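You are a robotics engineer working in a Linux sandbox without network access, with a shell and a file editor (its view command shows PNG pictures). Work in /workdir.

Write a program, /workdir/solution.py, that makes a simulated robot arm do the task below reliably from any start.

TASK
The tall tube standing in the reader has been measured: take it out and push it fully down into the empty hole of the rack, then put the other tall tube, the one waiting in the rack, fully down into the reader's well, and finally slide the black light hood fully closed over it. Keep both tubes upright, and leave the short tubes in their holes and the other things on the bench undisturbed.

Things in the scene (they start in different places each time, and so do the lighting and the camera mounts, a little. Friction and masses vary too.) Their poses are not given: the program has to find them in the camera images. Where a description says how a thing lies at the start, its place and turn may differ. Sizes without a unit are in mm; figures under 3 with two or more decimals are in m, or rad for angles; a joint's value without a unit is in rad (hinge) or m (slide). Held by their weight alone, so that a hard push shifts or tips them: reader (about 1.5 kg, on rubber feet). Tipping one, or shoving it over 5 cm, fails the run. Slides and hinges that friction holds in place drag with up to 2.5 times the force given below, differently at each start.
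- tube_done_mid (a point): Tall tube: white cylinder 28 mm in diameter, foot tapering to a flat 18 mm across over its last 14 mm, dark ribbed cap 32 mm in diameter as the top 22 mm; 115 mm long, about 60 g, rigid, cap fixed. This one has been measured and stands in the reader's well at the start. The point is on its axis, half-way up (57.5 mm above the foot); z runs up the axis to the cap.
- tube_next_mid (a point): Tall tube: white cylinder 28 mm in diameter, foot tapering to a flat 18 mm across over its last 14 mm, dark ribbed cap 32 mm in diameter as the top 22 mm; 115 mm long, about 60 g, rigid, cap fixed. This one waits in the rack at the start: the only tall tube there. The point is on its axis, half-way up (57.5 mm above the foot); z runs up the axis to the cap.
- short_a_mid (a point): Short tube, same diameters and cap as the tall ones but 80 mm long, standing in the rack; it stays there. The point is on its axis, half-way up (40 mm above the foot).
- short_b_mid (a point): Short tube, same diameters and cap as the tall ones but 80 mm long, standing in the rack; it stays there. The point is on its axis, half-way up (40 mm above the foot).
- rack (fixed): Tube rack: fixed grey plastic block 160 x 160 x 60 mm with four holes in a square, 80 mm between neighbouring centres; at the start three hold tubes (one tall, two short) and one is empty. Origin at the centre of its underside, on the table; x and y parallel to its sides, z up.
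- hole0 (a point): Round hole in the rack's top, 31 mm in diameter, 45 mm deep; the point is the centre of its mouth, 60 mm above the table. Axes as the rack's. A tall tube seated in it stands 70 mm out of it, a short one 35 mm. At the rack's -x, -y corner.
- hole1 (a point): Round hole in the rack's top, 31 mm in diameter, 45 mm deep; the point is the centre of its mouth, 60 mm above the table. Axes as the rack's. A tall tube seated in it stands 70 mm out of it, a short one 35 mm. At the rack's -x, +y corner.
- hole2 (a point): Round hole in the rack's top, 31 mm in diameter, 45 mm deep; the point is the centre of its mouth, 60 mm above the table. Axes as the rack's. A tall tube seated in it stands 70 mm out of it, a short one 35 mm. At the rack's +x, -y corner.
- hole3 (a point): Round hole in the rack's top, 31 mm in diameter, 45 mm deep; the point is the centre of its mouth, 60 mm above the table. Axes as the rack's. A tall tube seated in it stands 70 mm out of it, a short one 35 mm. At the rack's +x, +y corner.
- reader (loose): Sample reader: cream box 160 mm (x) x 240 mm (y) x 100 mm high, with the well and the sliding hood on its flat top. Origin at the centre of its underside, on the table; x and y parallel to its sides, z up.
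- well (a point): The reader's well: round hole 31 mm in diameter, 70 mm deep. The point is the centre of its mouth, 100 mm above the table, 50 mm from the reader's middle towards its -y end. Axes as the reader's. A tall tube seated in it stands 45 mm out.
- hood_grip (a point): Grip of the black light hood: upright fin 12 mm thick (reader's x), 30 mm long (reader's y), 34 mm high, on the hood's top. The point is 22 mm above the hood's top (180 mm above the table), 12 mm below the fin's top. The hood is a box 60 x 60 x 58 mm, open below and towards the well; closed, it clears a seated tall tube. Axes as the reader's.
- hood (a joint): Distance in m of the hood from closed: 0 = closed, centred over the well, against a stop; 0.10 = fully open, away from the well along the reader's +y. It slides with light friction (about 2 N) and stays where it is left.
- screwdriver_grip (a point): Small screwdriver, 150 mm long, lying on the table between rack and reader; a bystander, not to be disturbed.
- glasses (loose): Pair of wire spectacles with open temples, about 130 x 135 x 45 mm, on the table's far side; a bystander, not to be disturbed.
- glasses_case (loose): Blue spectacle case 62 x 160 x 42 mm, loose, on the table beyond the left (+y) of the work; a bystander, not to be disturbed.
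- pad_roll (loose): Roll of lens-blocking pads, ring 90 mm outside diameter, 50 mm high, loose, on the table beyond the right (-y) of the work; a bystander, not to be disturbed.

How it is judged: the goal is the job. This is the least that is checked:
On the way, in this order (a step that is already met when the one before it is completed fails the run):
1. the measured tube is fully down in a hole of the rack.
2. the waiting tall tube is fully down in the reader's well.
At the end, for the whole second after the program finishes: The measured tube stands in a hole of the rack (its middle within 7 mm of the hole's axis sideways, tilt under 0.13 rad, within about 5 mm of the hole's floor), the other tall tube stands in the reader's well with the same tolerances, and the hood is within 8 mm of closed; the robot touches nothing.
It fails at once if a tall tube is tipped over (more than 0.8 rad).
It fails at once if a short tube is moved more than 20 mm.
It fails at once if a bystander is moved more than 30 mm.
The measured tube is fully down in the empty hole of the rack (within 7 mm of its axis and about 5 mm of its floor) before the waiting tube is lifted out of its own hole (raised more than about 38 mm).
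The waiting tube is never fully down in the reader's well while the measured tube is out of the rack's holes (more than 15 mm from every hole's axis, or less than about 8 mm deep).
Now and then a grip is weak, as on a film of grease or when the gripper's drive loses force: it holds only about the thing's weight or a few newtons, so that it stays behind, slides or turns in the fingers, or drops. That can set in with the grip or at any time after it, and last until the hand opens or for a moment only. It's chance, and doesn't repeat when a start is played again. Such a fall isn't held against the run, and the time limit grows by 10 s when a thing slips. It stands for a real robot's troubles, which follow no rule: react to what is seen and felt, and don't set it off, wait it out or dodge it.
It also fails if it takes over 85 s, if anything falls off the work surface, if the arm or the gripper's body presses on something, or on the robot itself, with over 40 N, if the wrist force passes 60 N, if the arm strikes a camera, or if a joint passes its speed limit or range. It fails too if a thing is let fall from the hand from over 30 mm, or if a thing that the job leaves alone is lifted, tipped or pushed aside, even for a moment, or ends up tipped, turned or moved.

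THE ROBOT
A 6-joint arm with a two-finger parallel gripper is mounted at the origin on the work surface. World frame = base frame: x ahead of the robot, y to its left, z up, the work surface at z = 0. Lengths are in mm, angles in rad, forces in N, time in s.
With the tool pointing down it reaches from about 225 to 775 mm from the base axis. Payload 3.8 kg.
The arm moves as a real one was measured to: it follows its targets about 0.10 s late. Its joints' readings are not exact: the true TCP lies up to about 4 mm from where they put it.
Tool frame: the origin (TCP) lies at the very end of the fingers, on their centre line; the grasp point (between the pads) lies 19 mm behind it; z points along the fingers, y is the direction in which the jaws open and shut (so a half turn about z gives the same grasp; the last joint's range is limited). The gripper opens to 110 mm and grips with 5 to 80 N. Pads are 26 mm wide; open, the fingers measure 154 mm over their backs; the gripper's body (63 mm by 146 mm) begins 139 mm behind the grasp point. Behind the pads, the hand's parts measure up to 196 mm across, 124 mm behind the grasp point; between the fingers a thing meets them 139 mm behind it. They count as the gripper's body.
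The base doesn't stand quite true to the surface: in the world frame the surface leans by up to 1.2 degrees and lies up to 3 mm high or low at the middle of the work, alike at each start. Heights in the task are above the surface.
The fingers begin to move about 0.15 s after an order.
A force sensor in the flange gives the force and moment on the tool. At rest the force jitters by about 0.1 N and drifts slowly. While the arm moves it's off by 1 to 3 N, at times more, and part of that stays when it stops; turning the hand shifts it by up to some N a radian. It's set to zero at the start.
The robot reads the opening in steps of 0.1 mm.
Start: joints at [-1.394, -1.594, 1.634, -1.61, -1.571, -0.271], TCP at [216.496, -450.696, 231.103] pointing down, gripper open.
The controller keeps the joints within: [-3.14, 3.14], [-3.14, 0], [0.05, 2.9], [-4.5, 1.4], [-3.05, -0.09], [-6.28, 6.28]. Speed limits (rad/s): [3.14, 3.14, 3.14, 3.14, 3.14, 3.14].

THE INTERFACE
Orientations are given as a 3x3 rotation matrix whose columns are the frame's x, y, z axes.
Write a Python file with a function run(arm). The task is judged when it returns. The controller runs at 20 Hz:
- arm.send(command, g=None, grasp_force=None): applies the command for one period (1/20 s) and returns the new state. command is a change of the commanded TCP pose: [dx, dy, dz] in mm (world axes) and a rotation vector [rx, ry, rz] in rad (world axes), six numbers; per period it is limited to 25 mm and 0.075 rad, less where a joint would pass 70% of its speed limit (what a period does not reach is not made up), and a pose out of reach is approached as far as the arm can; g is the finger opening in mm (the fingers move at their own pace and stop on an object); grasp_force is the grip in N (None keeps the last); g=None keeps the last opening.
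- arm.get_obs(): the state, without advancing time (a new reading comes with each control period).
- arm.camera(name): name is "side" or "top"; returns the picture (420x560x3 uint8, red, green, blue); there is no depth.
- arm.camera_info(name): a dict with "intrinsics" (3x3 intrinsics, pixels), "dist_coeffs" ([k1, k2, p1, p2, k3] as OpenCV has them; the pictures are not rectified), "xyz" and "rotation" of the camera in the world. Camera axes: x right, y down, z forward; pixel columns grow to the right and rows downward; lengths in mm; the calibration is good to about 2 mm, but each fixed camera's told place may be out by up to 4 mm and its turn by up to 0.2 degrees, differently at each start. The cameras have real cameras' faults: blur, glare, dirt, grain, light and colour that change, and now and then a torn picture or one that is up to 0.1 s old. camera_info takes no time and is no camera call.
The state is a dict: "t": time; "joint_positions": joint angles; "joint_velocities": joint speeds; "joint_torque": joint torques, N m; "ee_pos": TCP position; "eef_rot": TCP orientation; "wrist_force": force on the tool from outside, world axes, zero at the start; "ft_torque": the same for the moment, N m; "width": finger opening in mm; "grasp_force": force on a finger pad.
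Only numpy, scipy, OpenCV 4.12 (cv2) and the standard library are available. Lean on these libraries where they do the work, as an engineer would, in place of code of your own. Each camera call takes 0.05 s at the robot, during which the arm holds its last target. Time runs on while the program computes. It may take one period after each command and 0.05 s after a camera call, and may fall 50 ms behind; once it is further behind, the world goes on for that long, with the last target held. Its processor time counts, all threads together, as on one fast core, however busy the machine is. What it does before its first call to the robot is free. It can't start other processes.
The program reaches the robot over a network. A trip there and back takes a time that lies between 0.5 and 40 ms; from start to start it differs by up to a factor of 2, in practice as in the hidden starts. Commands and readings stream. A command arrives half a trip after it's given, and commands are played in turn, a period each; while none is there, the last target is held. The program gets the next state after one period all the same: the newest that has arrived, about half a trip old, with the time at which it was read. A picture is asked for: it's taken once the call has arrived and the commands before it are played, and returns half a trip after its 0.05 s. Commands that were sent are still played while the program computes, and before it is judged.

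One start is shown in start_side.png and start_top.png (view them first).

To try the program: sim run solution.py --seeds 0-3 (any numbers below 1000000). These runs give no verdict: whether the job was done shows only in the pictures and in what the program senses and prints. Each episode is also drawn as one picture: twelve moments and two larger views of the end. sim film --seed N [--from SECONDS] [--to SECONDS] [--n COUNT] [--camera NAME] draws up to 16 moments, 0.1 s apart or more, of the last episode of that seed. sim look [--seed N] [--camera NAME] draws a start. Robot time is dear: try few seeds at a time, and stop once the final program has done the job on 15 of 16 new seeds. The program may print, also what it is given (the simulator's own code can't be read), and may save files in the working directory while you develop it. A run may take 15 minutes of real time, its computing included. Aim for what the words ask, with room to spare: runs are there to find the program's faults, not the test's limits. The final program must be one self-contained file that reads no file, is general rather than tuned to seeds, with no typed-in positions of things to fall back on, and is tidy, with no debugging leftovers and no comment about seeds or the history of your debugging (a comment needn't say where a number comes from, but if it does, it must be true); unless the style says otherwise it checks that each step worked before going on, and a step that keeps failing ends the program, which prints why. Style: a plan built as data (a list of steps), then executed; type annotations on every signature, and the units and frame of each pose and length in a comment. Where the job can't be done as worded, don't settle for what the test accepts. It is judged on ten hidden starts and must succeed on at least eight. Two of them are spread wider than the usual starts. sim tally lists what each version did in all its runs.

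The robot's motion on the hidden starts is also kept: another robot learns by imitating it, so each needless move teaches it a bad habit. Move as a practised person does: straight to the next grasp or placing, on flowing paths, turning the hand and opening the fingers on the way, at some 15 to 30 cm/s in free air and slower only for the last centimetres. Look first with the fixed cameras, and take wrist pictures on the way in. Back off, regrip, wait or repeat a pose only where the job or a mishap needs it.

```bash
cd /workdir; ls -la; sim --help; nproc; python3 -V
```

View /workdir/start_side.png

View /workdir/start_top.png

```text
total 664
drwxr-xr-x  3 agent agent   4096 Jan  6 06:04 .
drwxr-xr-x 23 root  root    4096 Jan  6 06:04 ..
drwxr-xr-x  2 agent agent   4096 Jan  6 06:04 pics
-rw-r--r--  1 agent agent 347823 Jan  1  1970 start_side.png
-rw-r--r--  1 agent agent 318057 Jan  1  1970 start_top.png
usage: sim [-h] {run,look,film,tally} ...

positional arguments:
  {run,look,film,tally}

options:
  -h, --help            show this help message and exit
4
Python 3.13.15
```

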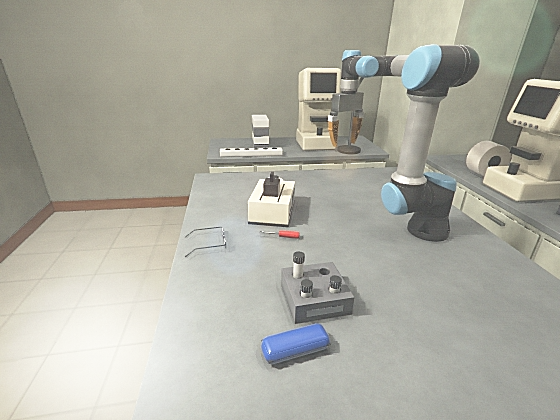

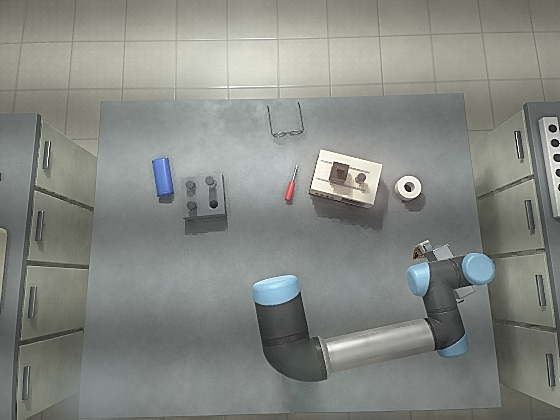

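```bash
cd /workdir; for c in run look film tally; do sim $c --help; done; ls pics; sim tally
cat > probe.py <<'E'
import numpy as np, cv2, pickle, time
def run(arm):
    o=arm.get_obs(); print(o)
    d={}
    for n in ('side','top'):
        d[n+'_info']=arm.camera_info(n); print(d[n+'_info'])
        d[n]=[arm.camera(n) for i in range(4)]
    print(arm.get_obs()['t'])
    pickle.dump(d,open('data/s_%d.pkl'%time.time_ns(),'wb'))
E
mkdir -p data; sim run probe.py --seeds 0; ls data pics
```

```text
usage: sim run [-h] [--seeds SEEDS] [--film] program

positional arguments:
  program

options:
  -h, --help     show this help message and exit
  --seeds SEEDS
  --film
usage: sim look [-h] [--seed SEED] [--camera CAMERA]

options:
  -h, --help       show this help message and exit
  --seed SEED
  --camera CAMERA
usage: sim film [-h] [--seed SEED] [--from START] [--to STOP] [--n N]
                [--camera CAMERA]

options:
  -h, --help       show this help message and exit
  --seed SEED
  --from START
  --to STOP
  --n N
  --camera CAMERA
usage: sim tally [-h] [program]

positional arguments:
  program

options:
  -h, --help  show this help message and exit
no runs yet
seed 0: ran (1.83 s)
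  peaks (forces smoothed over 0.04 s; joint_speed as a share of its limit): {'wrist_N': 0.03, 'joint_speed': 0.0}
  printed:
    {'t': 0.0, 'joint_positions': array([-1.394316, -1.594308,  1.633836, -1.610292, -1.5708  , -0.271356]), 'joint_velocities': array([ 1.07740894e-03, -4.51927664e-04, -1.69929510e-03, -1.88787026e-03,
           -1.61470591e-03, -5.45840623e-05]), 'joint_torque': array([-2.43406870e-01, -2.30549171e+01, -2.45811229e+01, -2.82769124e+00,
           -1.27518154e-02,  2.61822820e-03]), 'ee_pos': array([ 216.4858799 , -450.68388323,  231.08836191]), 'eef_rot': array([[-4.33016244e-01,  9.01386117e-01, -9.29162705e-06],
           [ 9.01386117e-01,  4.33016244e-01,  3.11797975e-05],
           [ 3.21284620e-05,  5.12601517e-06, -9.99999999e-01]]), 'wrist_force': array([0., 0., 0.]), 'ft_torque': array([-5.63190715e-05, -7.92427328e-04,  4.79347532e-04]), 'grasp_force': 0.0, 'width': 110.46}
    {'intrinsics': array([[330.4875,   0.    , 285.8   ],
           [  0.    , 330.4875, 208.625 ],
           [  0.    ,   0.    ,   1.    ]]), 'dist_coeffs': array([0.0532, 0.    , 0.    , 0.    , 0.    ]), 'xyz': array([ 728.2665529 , 1023.58934887,  639.75641987]), 'rotation': array([[-0.98746863,  0.05556127, -0.14771135],
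           [ 0.15686426,  0.44816304, -0.88008153],
           [ 0.01730032, -0.89222353, -0.45126252]])}
    {'intrinsics': array([[430.5   ,   0.    , 279.5875],
           [  0.    , 430.5   , 182.8125],
           [  0.    ,   0.    ,   1.    ]]), 'dist_coeffs': array([ 0.16, -0.22,  0.  ,  0.  ,  0.  ]), 'xyz': array([1.91509985e+02, 8.47100164e-01, 1.68973031e+03]), 'rotation': array([[-0.01786455, -0.97387738,  0.22637072],
           [-0.99975683,  0.0203267 ,  0.00855016],
           [-0.01292818, -0.22616293, -0.97400369]])}
    0.525
1 run
data:
s_1799215509926489872.pkl

pics:
```

```bash
cd /workdir; rm data/*; cat > probe.py <<'E'
import numpy as np, cv2, pickle, os
def run(arm):
    d={'obs':arm.get_obs()}
    for n in ('side','top'):
        d[n+'_info']=arm.camera_info(n)
        d[n]=[arm.camera(n) for i in range(4)]
    pickle.dump(d,open('data/s_%03d.pkl'%len(os.listdir('data')),'wb'))
    print(d['side_info']['xyz'],d['top_info']['xyz'],d['obs']['ee_pos'],arm.get_obs()['t'])
E
for s in $(seq 0 15); do sim run probe.py --seeds $s | grep -A1 printed | tail -1; done; ls data pics; sim look --seed 1
```

```text
    [ 728.2665529  1023.58934887  639.75641987] [1.91509985e+02 8.47100164e-01 1.68973031e+03] [ 216.4858799  -450.68388323  231.08836191] 0.525
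    [ 727.7568085  1037.97307352  654.08897718] [ 176.44465766   10.42103442 1712.46002373] [ 216.50470881 -450.70028598  231.09690175] 0.5667
    [ 723.4459387  1040.44226709  675.51341784] [ 186.11616592   28.29867535 1715.7411013 ] [ 216.50589558 -450.67815551  231.08270155] 0.525
    [ 707.85785501 1045.52801268  639.71462637] [ 199.37679239   11.36248036 1716.91075827] [ 216.52063119 -450.68666191  231.1002826 ] 0.5083
    [ 743.4616312  1011.36438923  668.31380567] [ 177.08451142   -2.43653926 1716.58611642] [ 216.50179958 -450.68397503  231.08740175] 0.4917
    [ 711.87601637 1034.81187985  658.36759345] [ 185.37189801   23.00899432 1703.95584858] [ 216.51037323 -450.69912329  231.11074326] 0.5167
    [ 729.22235297 1022.14910468  651.42933925] [ 213.42165174   -3.49725643 1704.69013646] [ 216.47045447 -450.70029539  231.1071431 ] 0.55
    [ 710.28748119 1018.00997877  658.88700214] [ 173.76772187    2.22865215 1695.86561467] [ 216.49604906 -450.71757785  231.10050201] 0.5167
    [ 743.36428857 1025.94860874  677.00683109] [ 207.41155339   20.55337593 1706.81218228] [ 216.51258354 -450.69778688  231.12256403] 0.5
    [ 741.71771872 1039.22688243  663.28009704] [ 184.50057156    9.22212835 1716.16513899] [ 216.50108401 -450.65118446  231.08344303] 0.4917
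    [ 745.44039889 1040.31045644  677.6375863 ] [ 212.04702223    2.44334532 1722.30267479] [ 216.50611845 -450.68486446  231.07584106] 0.5
    [ 734.24374029 1021.26362018  680.1162324 ] [ 183.44443178    2.86745677 1722.12529566] [ 216.52454642 -450.72233761  231.12518502] 0.4917
    [ 711.91899432 1040.89054465  670.74233294] [ 196.05796023   17.51555024 1705.58266629] [ 216.51959013 -450.69455342  231.10160213] 0.5
    [ 714.756027   1029.75722217  668.41499068] [ 209.71537499    7.4588834  1717.4717522 ] [ 216.50616897 -450.67555323  231.09306225] 0.5333
    [ 719.74741807 1020.15626799  657.44223641] [ 206.85960102    8.92253227 1708.93178163] [ 216.51571439 -450.72080777  231.12520496] 0.5333
    [ 723.14907098 1033.74395676  669.52933027] [ 181.72184384   15.22874878 1716.30302328] [ 216.48290261 -450.70011324  231.1049826 ] 0.5167
data:
s_000.pkl
s_001.pkl
s_002.pkl
s_003.pkl
s_004.pkl
s_005.pkl
s_006.pkl
s_007.pkl
s_008.pkl
s_009.pkl
s_010.pkl
s_011.pkl
s_012.pkl
s_013.pkl
s_014.pkl
s_015.pkl

pics:
picture: /workdir/pics/look_1.png
```

```bash
cd /workdir; cat > mont.py <<'E'
import numpy as np, cv2, pickle,glob
D=[pickle.load(open(f,'rb')) for f in sorted(glob.glob('data/s_*.pkl'))]
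def grid(ims,c): return np.vstack([np.hstack(ims[i:i+c]) for i in range(0,len(ims),c)])[...,::-1]
cv2.imwrite('pics/mt.png',grid([cv2.resize(d['top'][0][80:270,110:470],None,fx=1.4,fy=1.4,interpolation=cv2.INTER_CUBIC) for d in D],4))
cv2.imwrite('pics/ms.png',grid([cv2.resize(d['side'][0][140:380,170:420],None,fx=1.8,fy=1.8,interpolation=cv2.INTER_CUBIC) for d in D],4))
d=D[0]
cv2.imwrite('pics/z.png',np.vstack([cv2.resize(np.mean(d['top'],0).astype('u1')[130:240,150:430],None,fx=6,fy=6,interpolation=cv2.INTER_CUBIC),cv2.resize(np.mean(d['side'],0).astype('u1')[160:340,170:450],None,fx=6,fy=6,interpolation=cv2.INTER_CUBIC)])[...,::-1])
E
python3 mont.py
```

View /workdir/pics/mt.png

View /workdir/pics/ms.png

View /workdir/pics/z.png

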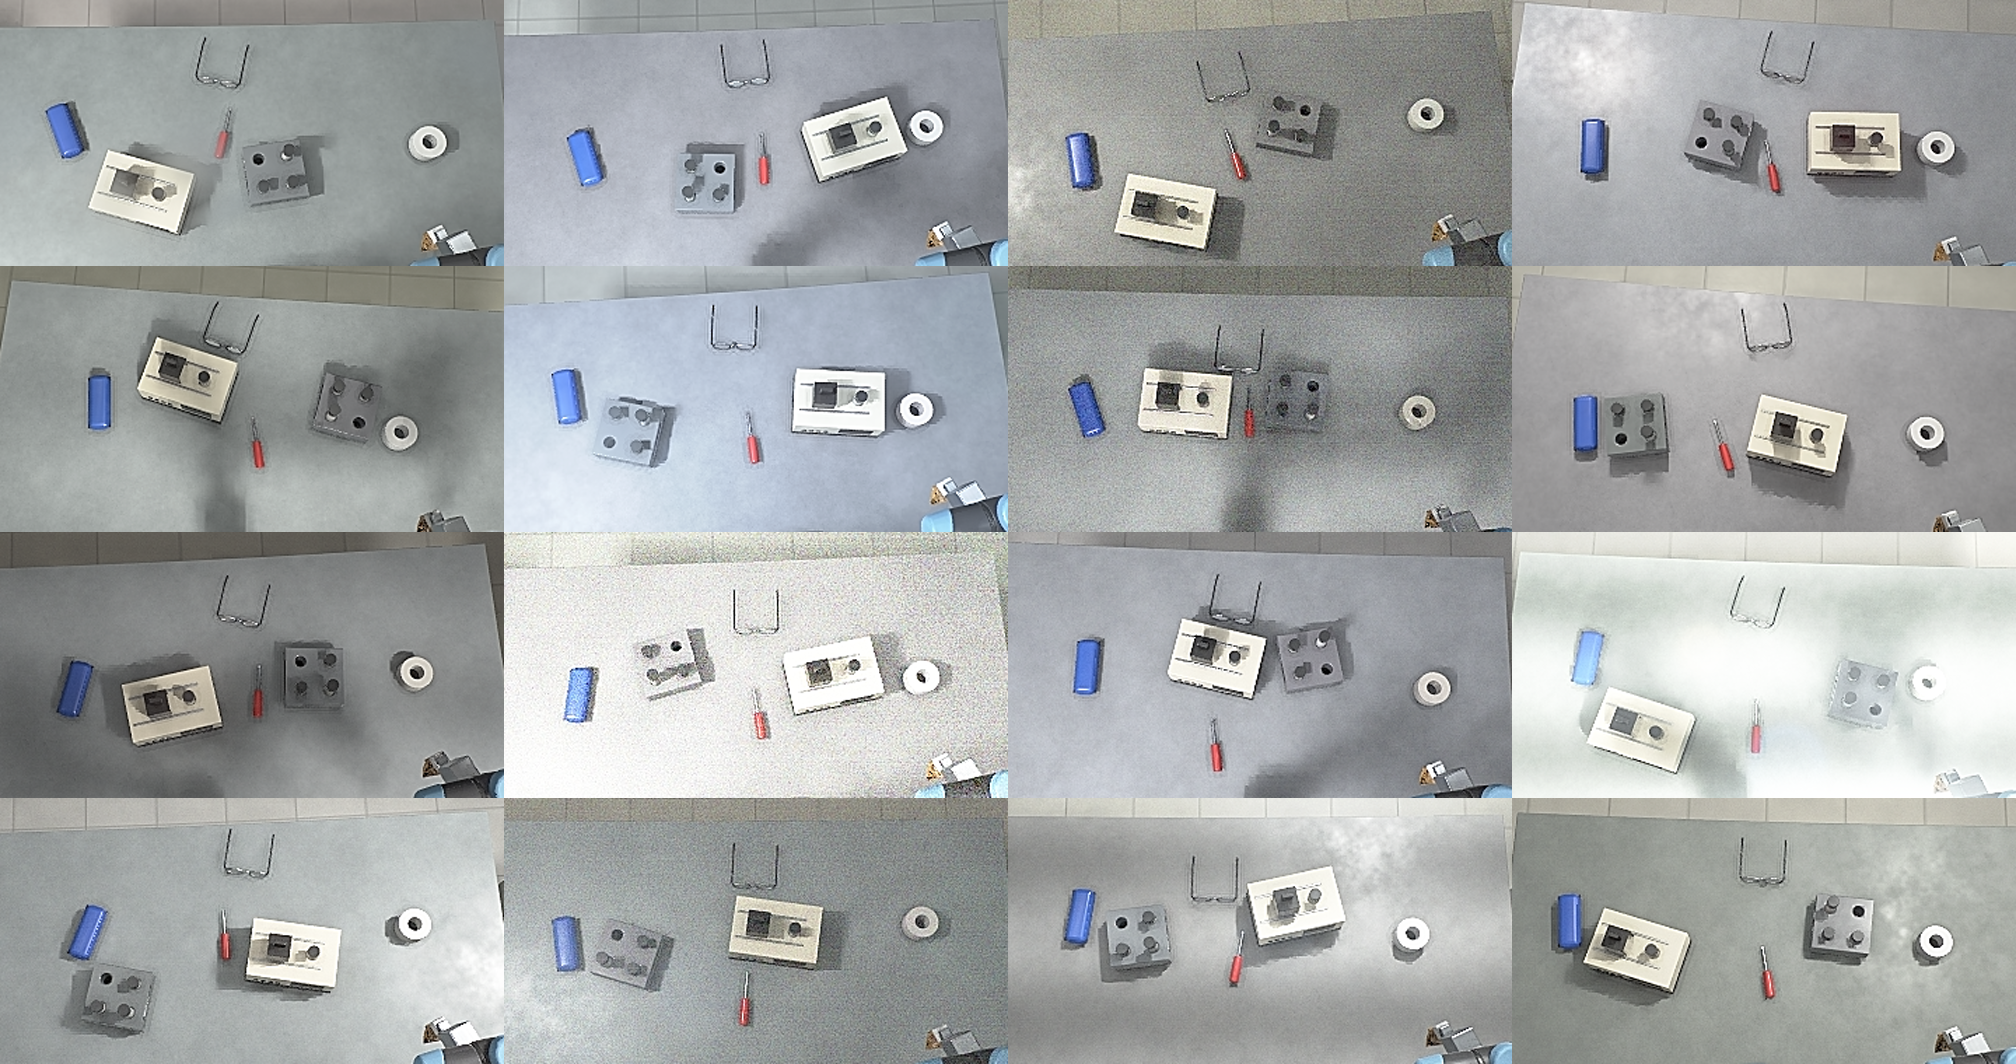

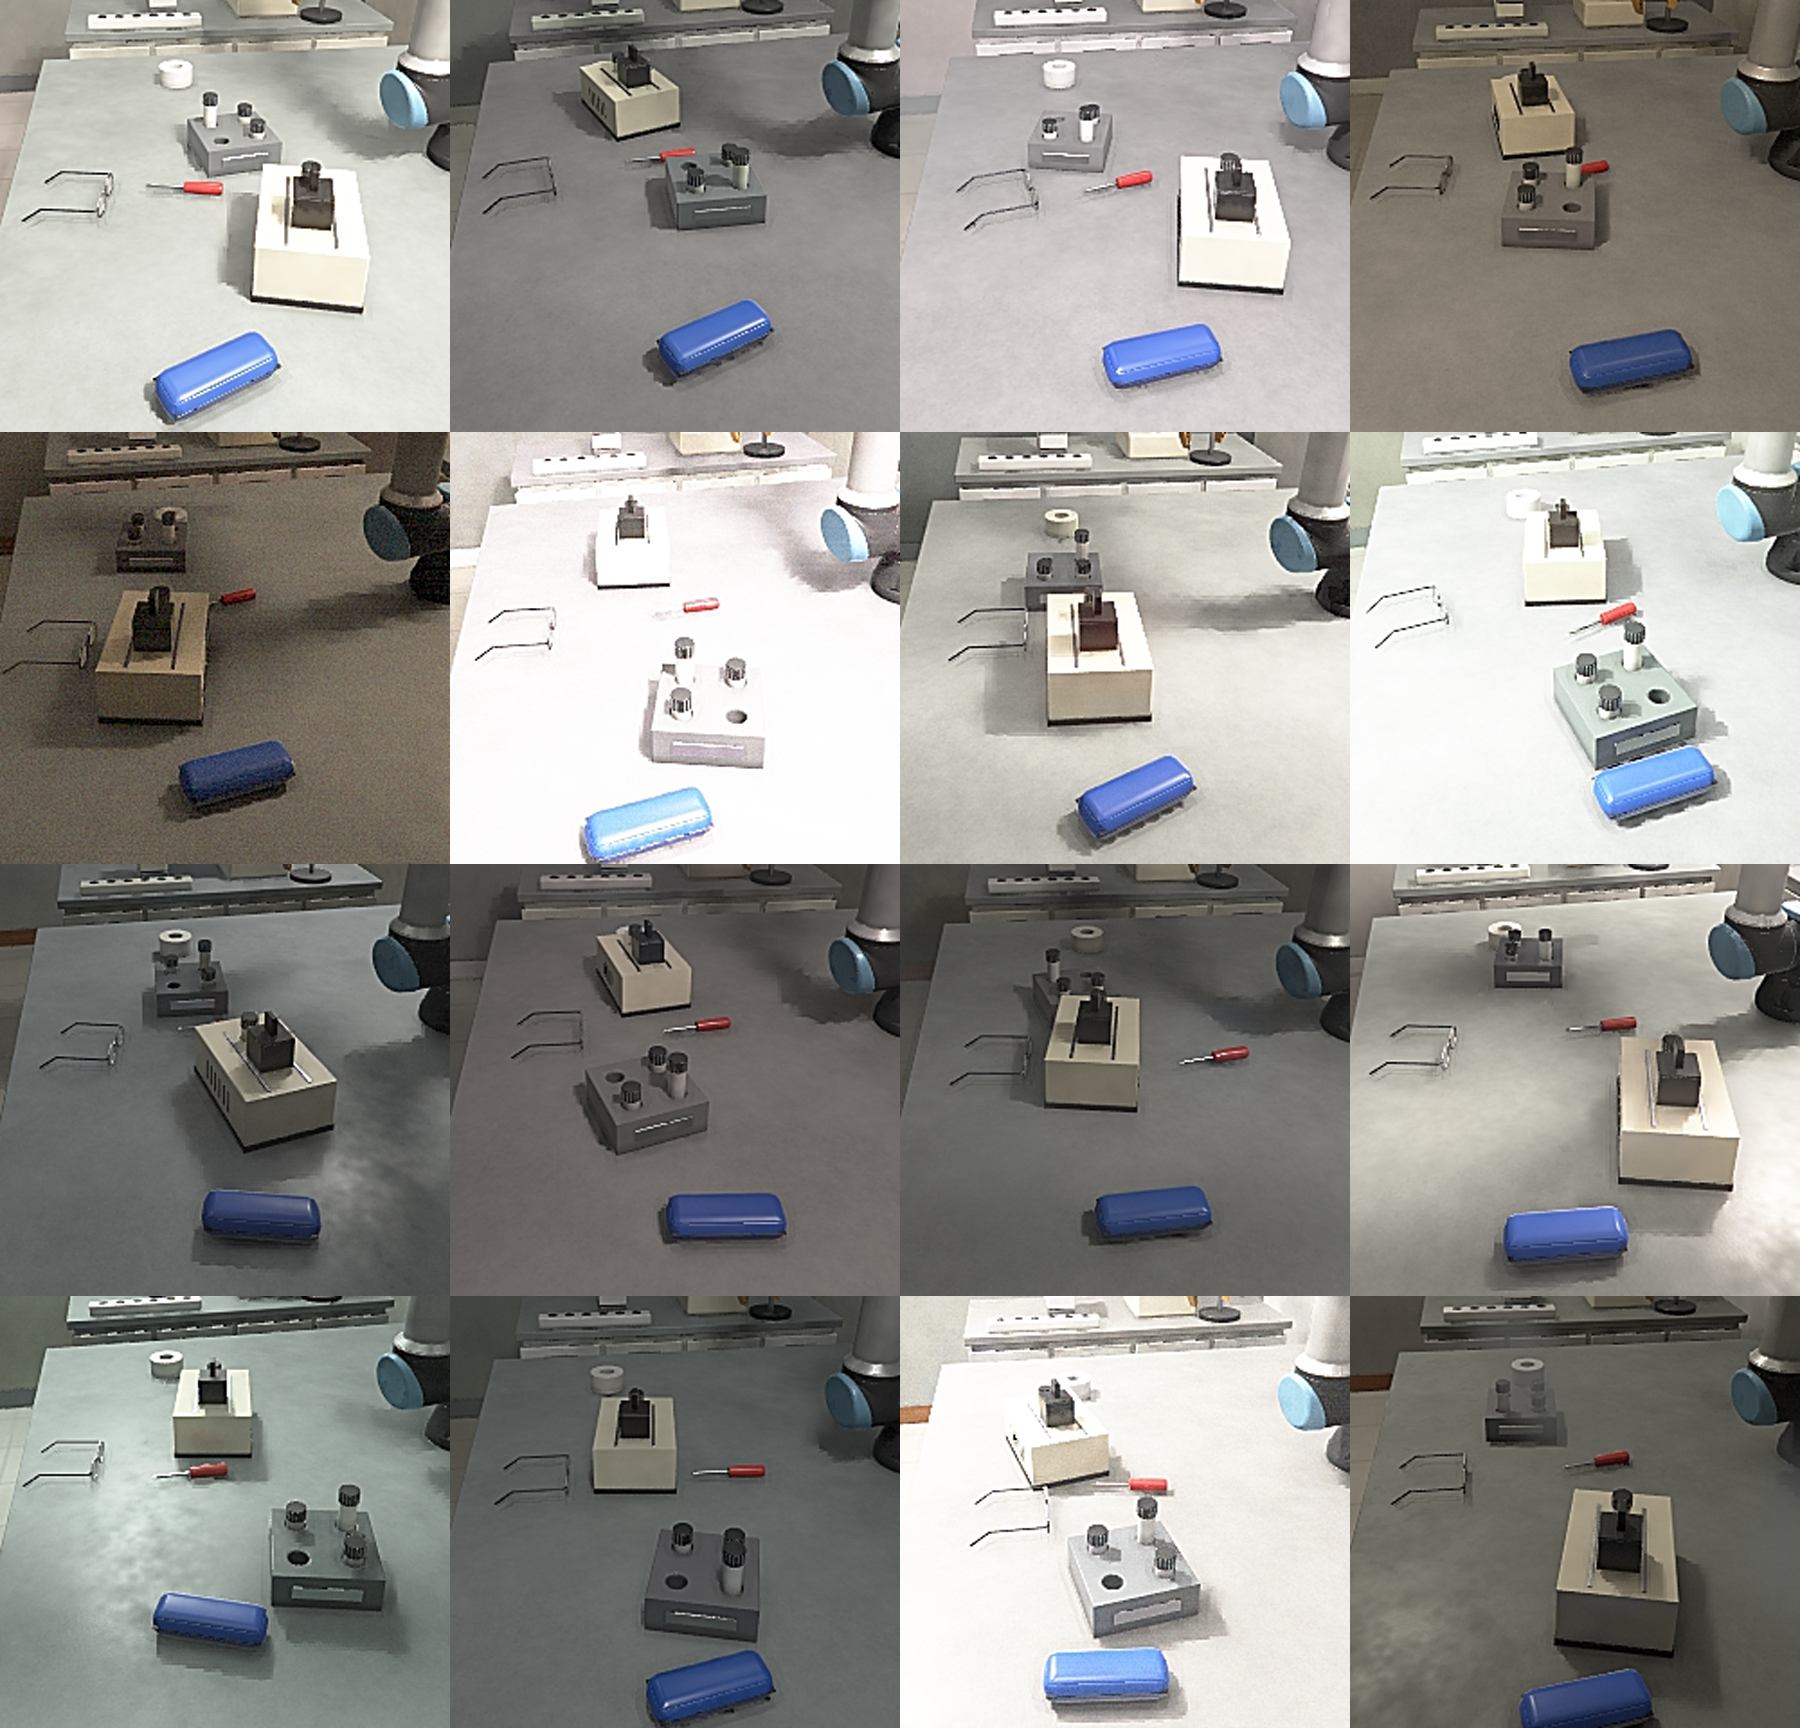

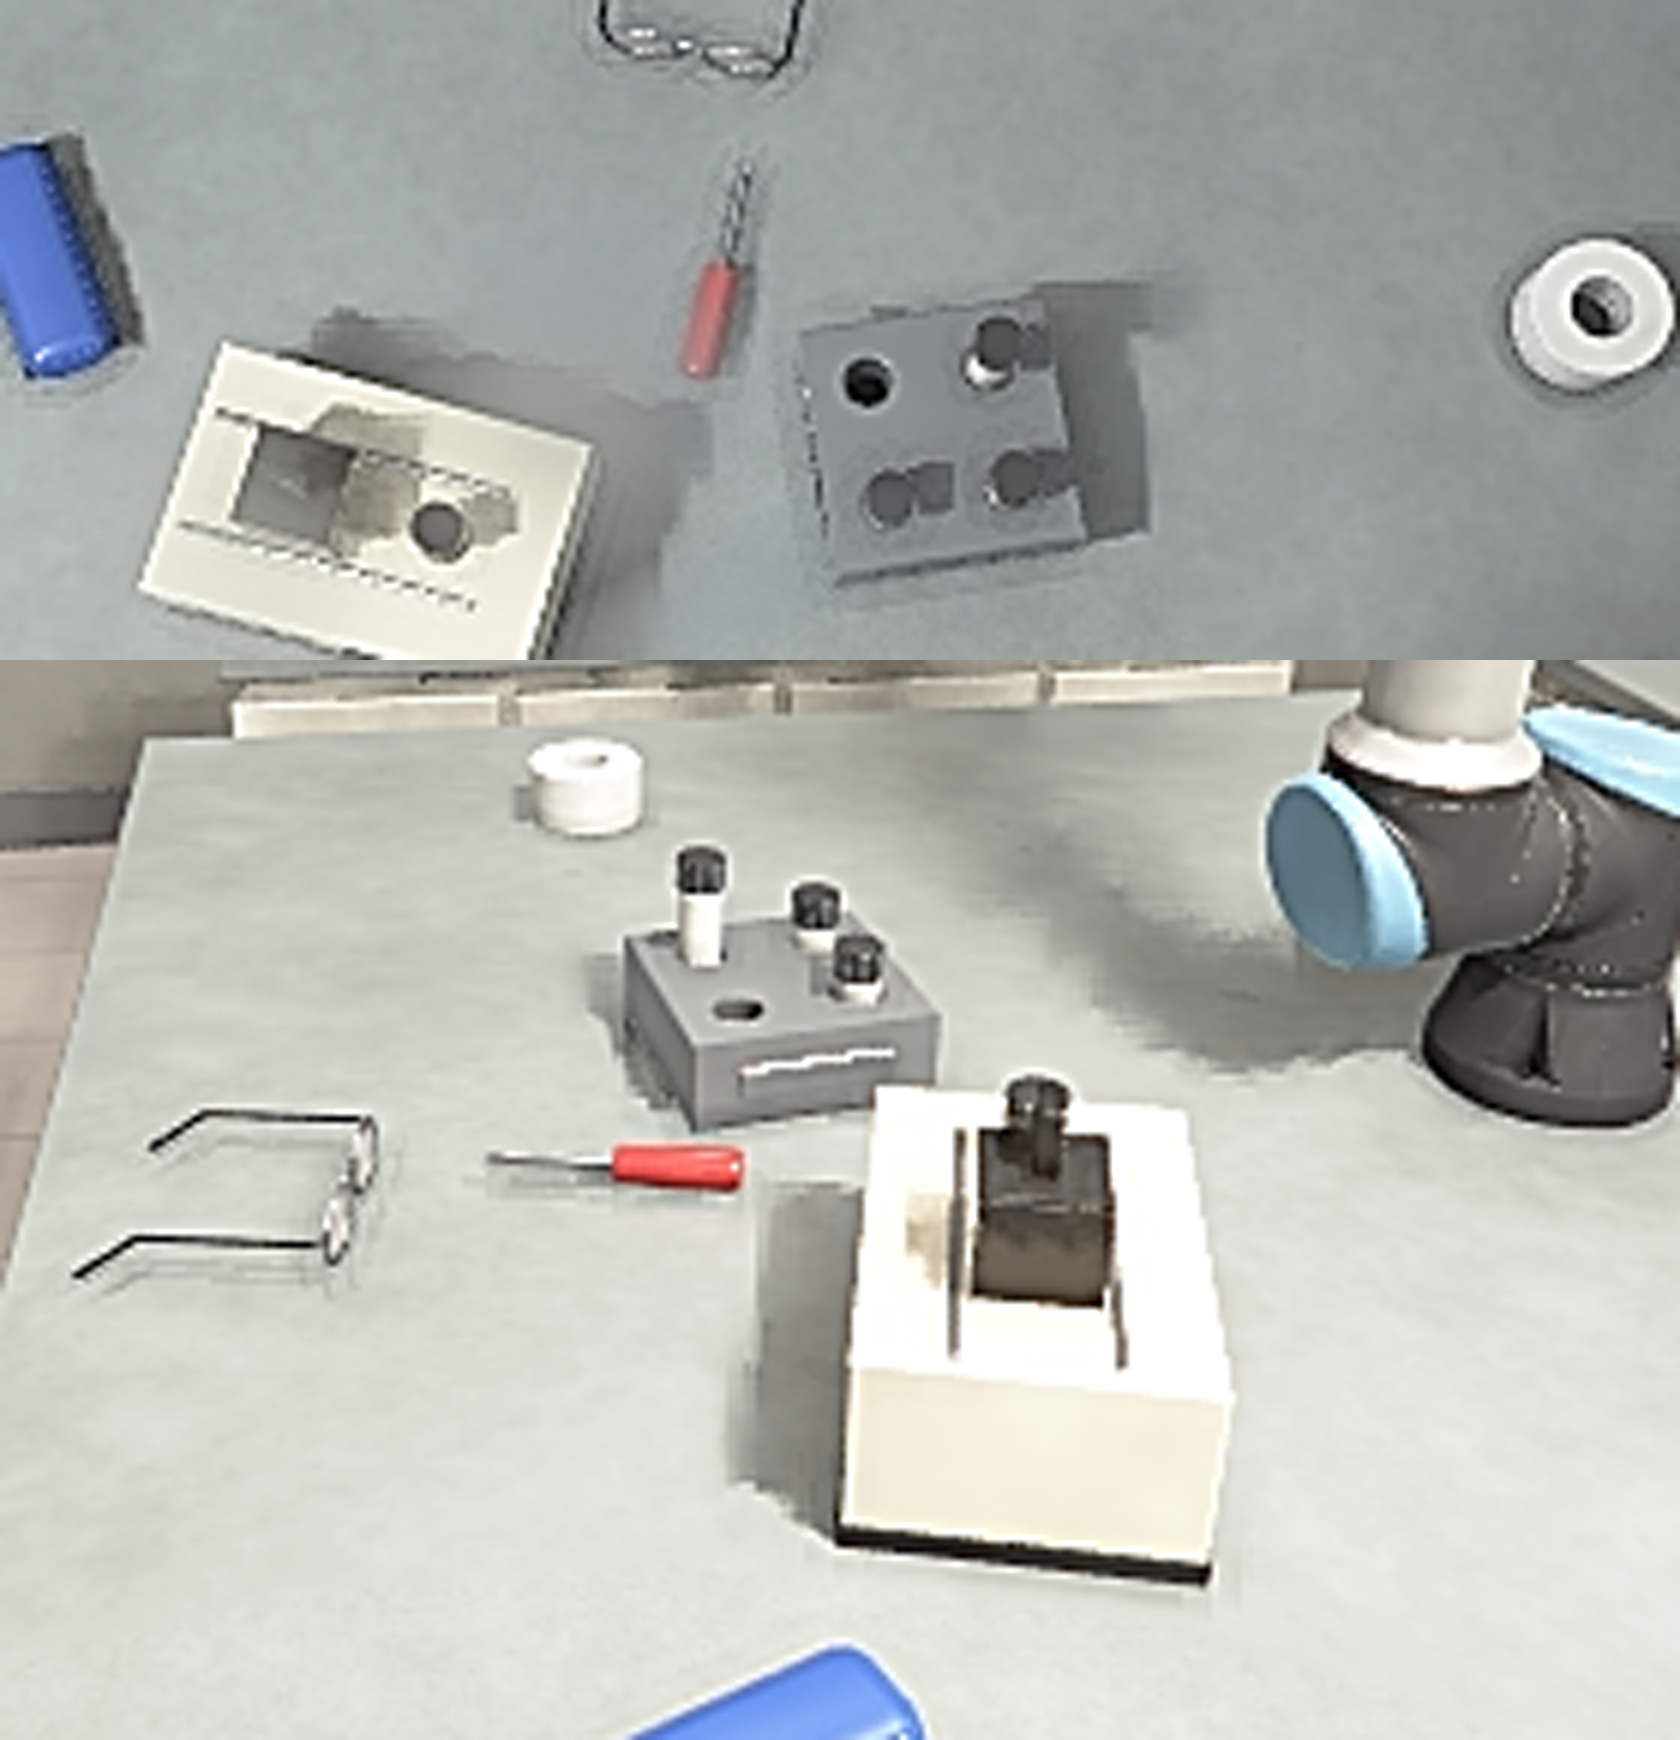

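```bash
cd /workdir; cat > z.py <<'E'
import numpy as np, cv2, pickle,glob
D=[pickle.load(open(f,'rb')) for f in sorted(glob.glob('data/s_*.pkl'))]
def c(d,n,x,y,w,h,s): return cv2.resize(np.mean(d[n],0).astype('u1')[y:y+h,x:x+w],None,fx=s,fy=s,interpolation=cv2.INTER_CUBIC)
cv2.imwrite('pics/z.png',np.vstack([np.hstack([c(D[0],'side',310,80,80,80,8),c(D[8],'side',270,205,90,80,8),c(D[12],'side',310,230,80,80,8)]),np.hstack([c(D[5],'top',305,140,90,80,8),c(D[4],'top',200,120,80,80,8),c(D[7],'top',160,155,80,80,8)])])[...,::-1])
for d in D: print([ [round(float(np.abs(d[n][i].astype(float)-np.median(d[n],0)).mean()),1) for i in range(4)] for n in ('top','side')], d['top_info']['intrinsics'][:2].ravel()[[0,2,5]])
E
python3 z.py
```

View /workdir/pics/z.png

```text
[[0.2, 0.2, 0.2, 0.2], [0.3, 0.3, 0.3, 0.3]] [430.5    279.5875 182.8125]
[[0.6, 0.6, 0.6, 0.6], [1.9, 2.0, 2.0, 1.9]] [430.5    279.5875 182.8125]
[[7.6, 7.7, 7.7, 7.7], [0.4, 0.5, 0.4, 0.4]] [430.5    279.5875 182.8125]
[[2.0, 2.0, 2.0, 2.0], [1.0, 1.0, 1.0, 1.0]] [430.5    279.5875 182.8125]
[[3.8, 4.1, 4.0, 3.8], [4.6, 4.8, 4.6, 4.6]] [430.5    279.5875 182.8125]
[[0.2, 0.2, 0.2, 0.2], [1.5, 1.5, 1.5, 1.5]] [430.5    279.5875 182.8125]
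[[8.4, 8.5, 8.5, 8.4], [6.2, 6.8, 6.6, 6.1]] [430.5    279.5875 182.8125]
[[0.6, 0.6, 0.6, 0.6], [2.1, 2.2, 2.2, 2.1]] [430.5    279.5875 182.8125]
[[4.4, 4.7, 4.7, 4.4], [0.7, 0.7, 0.7, 0.7]] [430.5    279.5875 182.8125]
[[10.6, 10.8, 10.8, 10.7], [0.7, 0.9, 0.7, 0.7]] [430.5    279.5875 182.8125]
[[2.1, 2.1, 2.1, 2.1], [4.4, 4.7, 4.6, 4.3]] [430.5    279.5875 182.8125]
[[12.3, 13.0, 12.6, 12.2], [19.9, 16.9, 16.4, 18.7]] [430.5    279.5875 182.8125]
[[2.2, 2.2, 2.2, 2.2], [6.8, 10.3, 5.8, 7.4]] [430.5    279.5875 182.8125]
[[7.7, 7.7, 7.7, 7.7], [0.5, 0.5, 0.5, 0.5]] [430.5    279.5875 182.8125]
[[11.4, 12.2, 12.1, 11.3], [2.0, 2.0, 2.1, 2.0]] [430.5    279.5875 182.8125]
[[1.6, 1.6, 1.6, 1.6], [1.3, 1.4, 1.5, 1.3]] [430.5    279.5875 182.8125]
```

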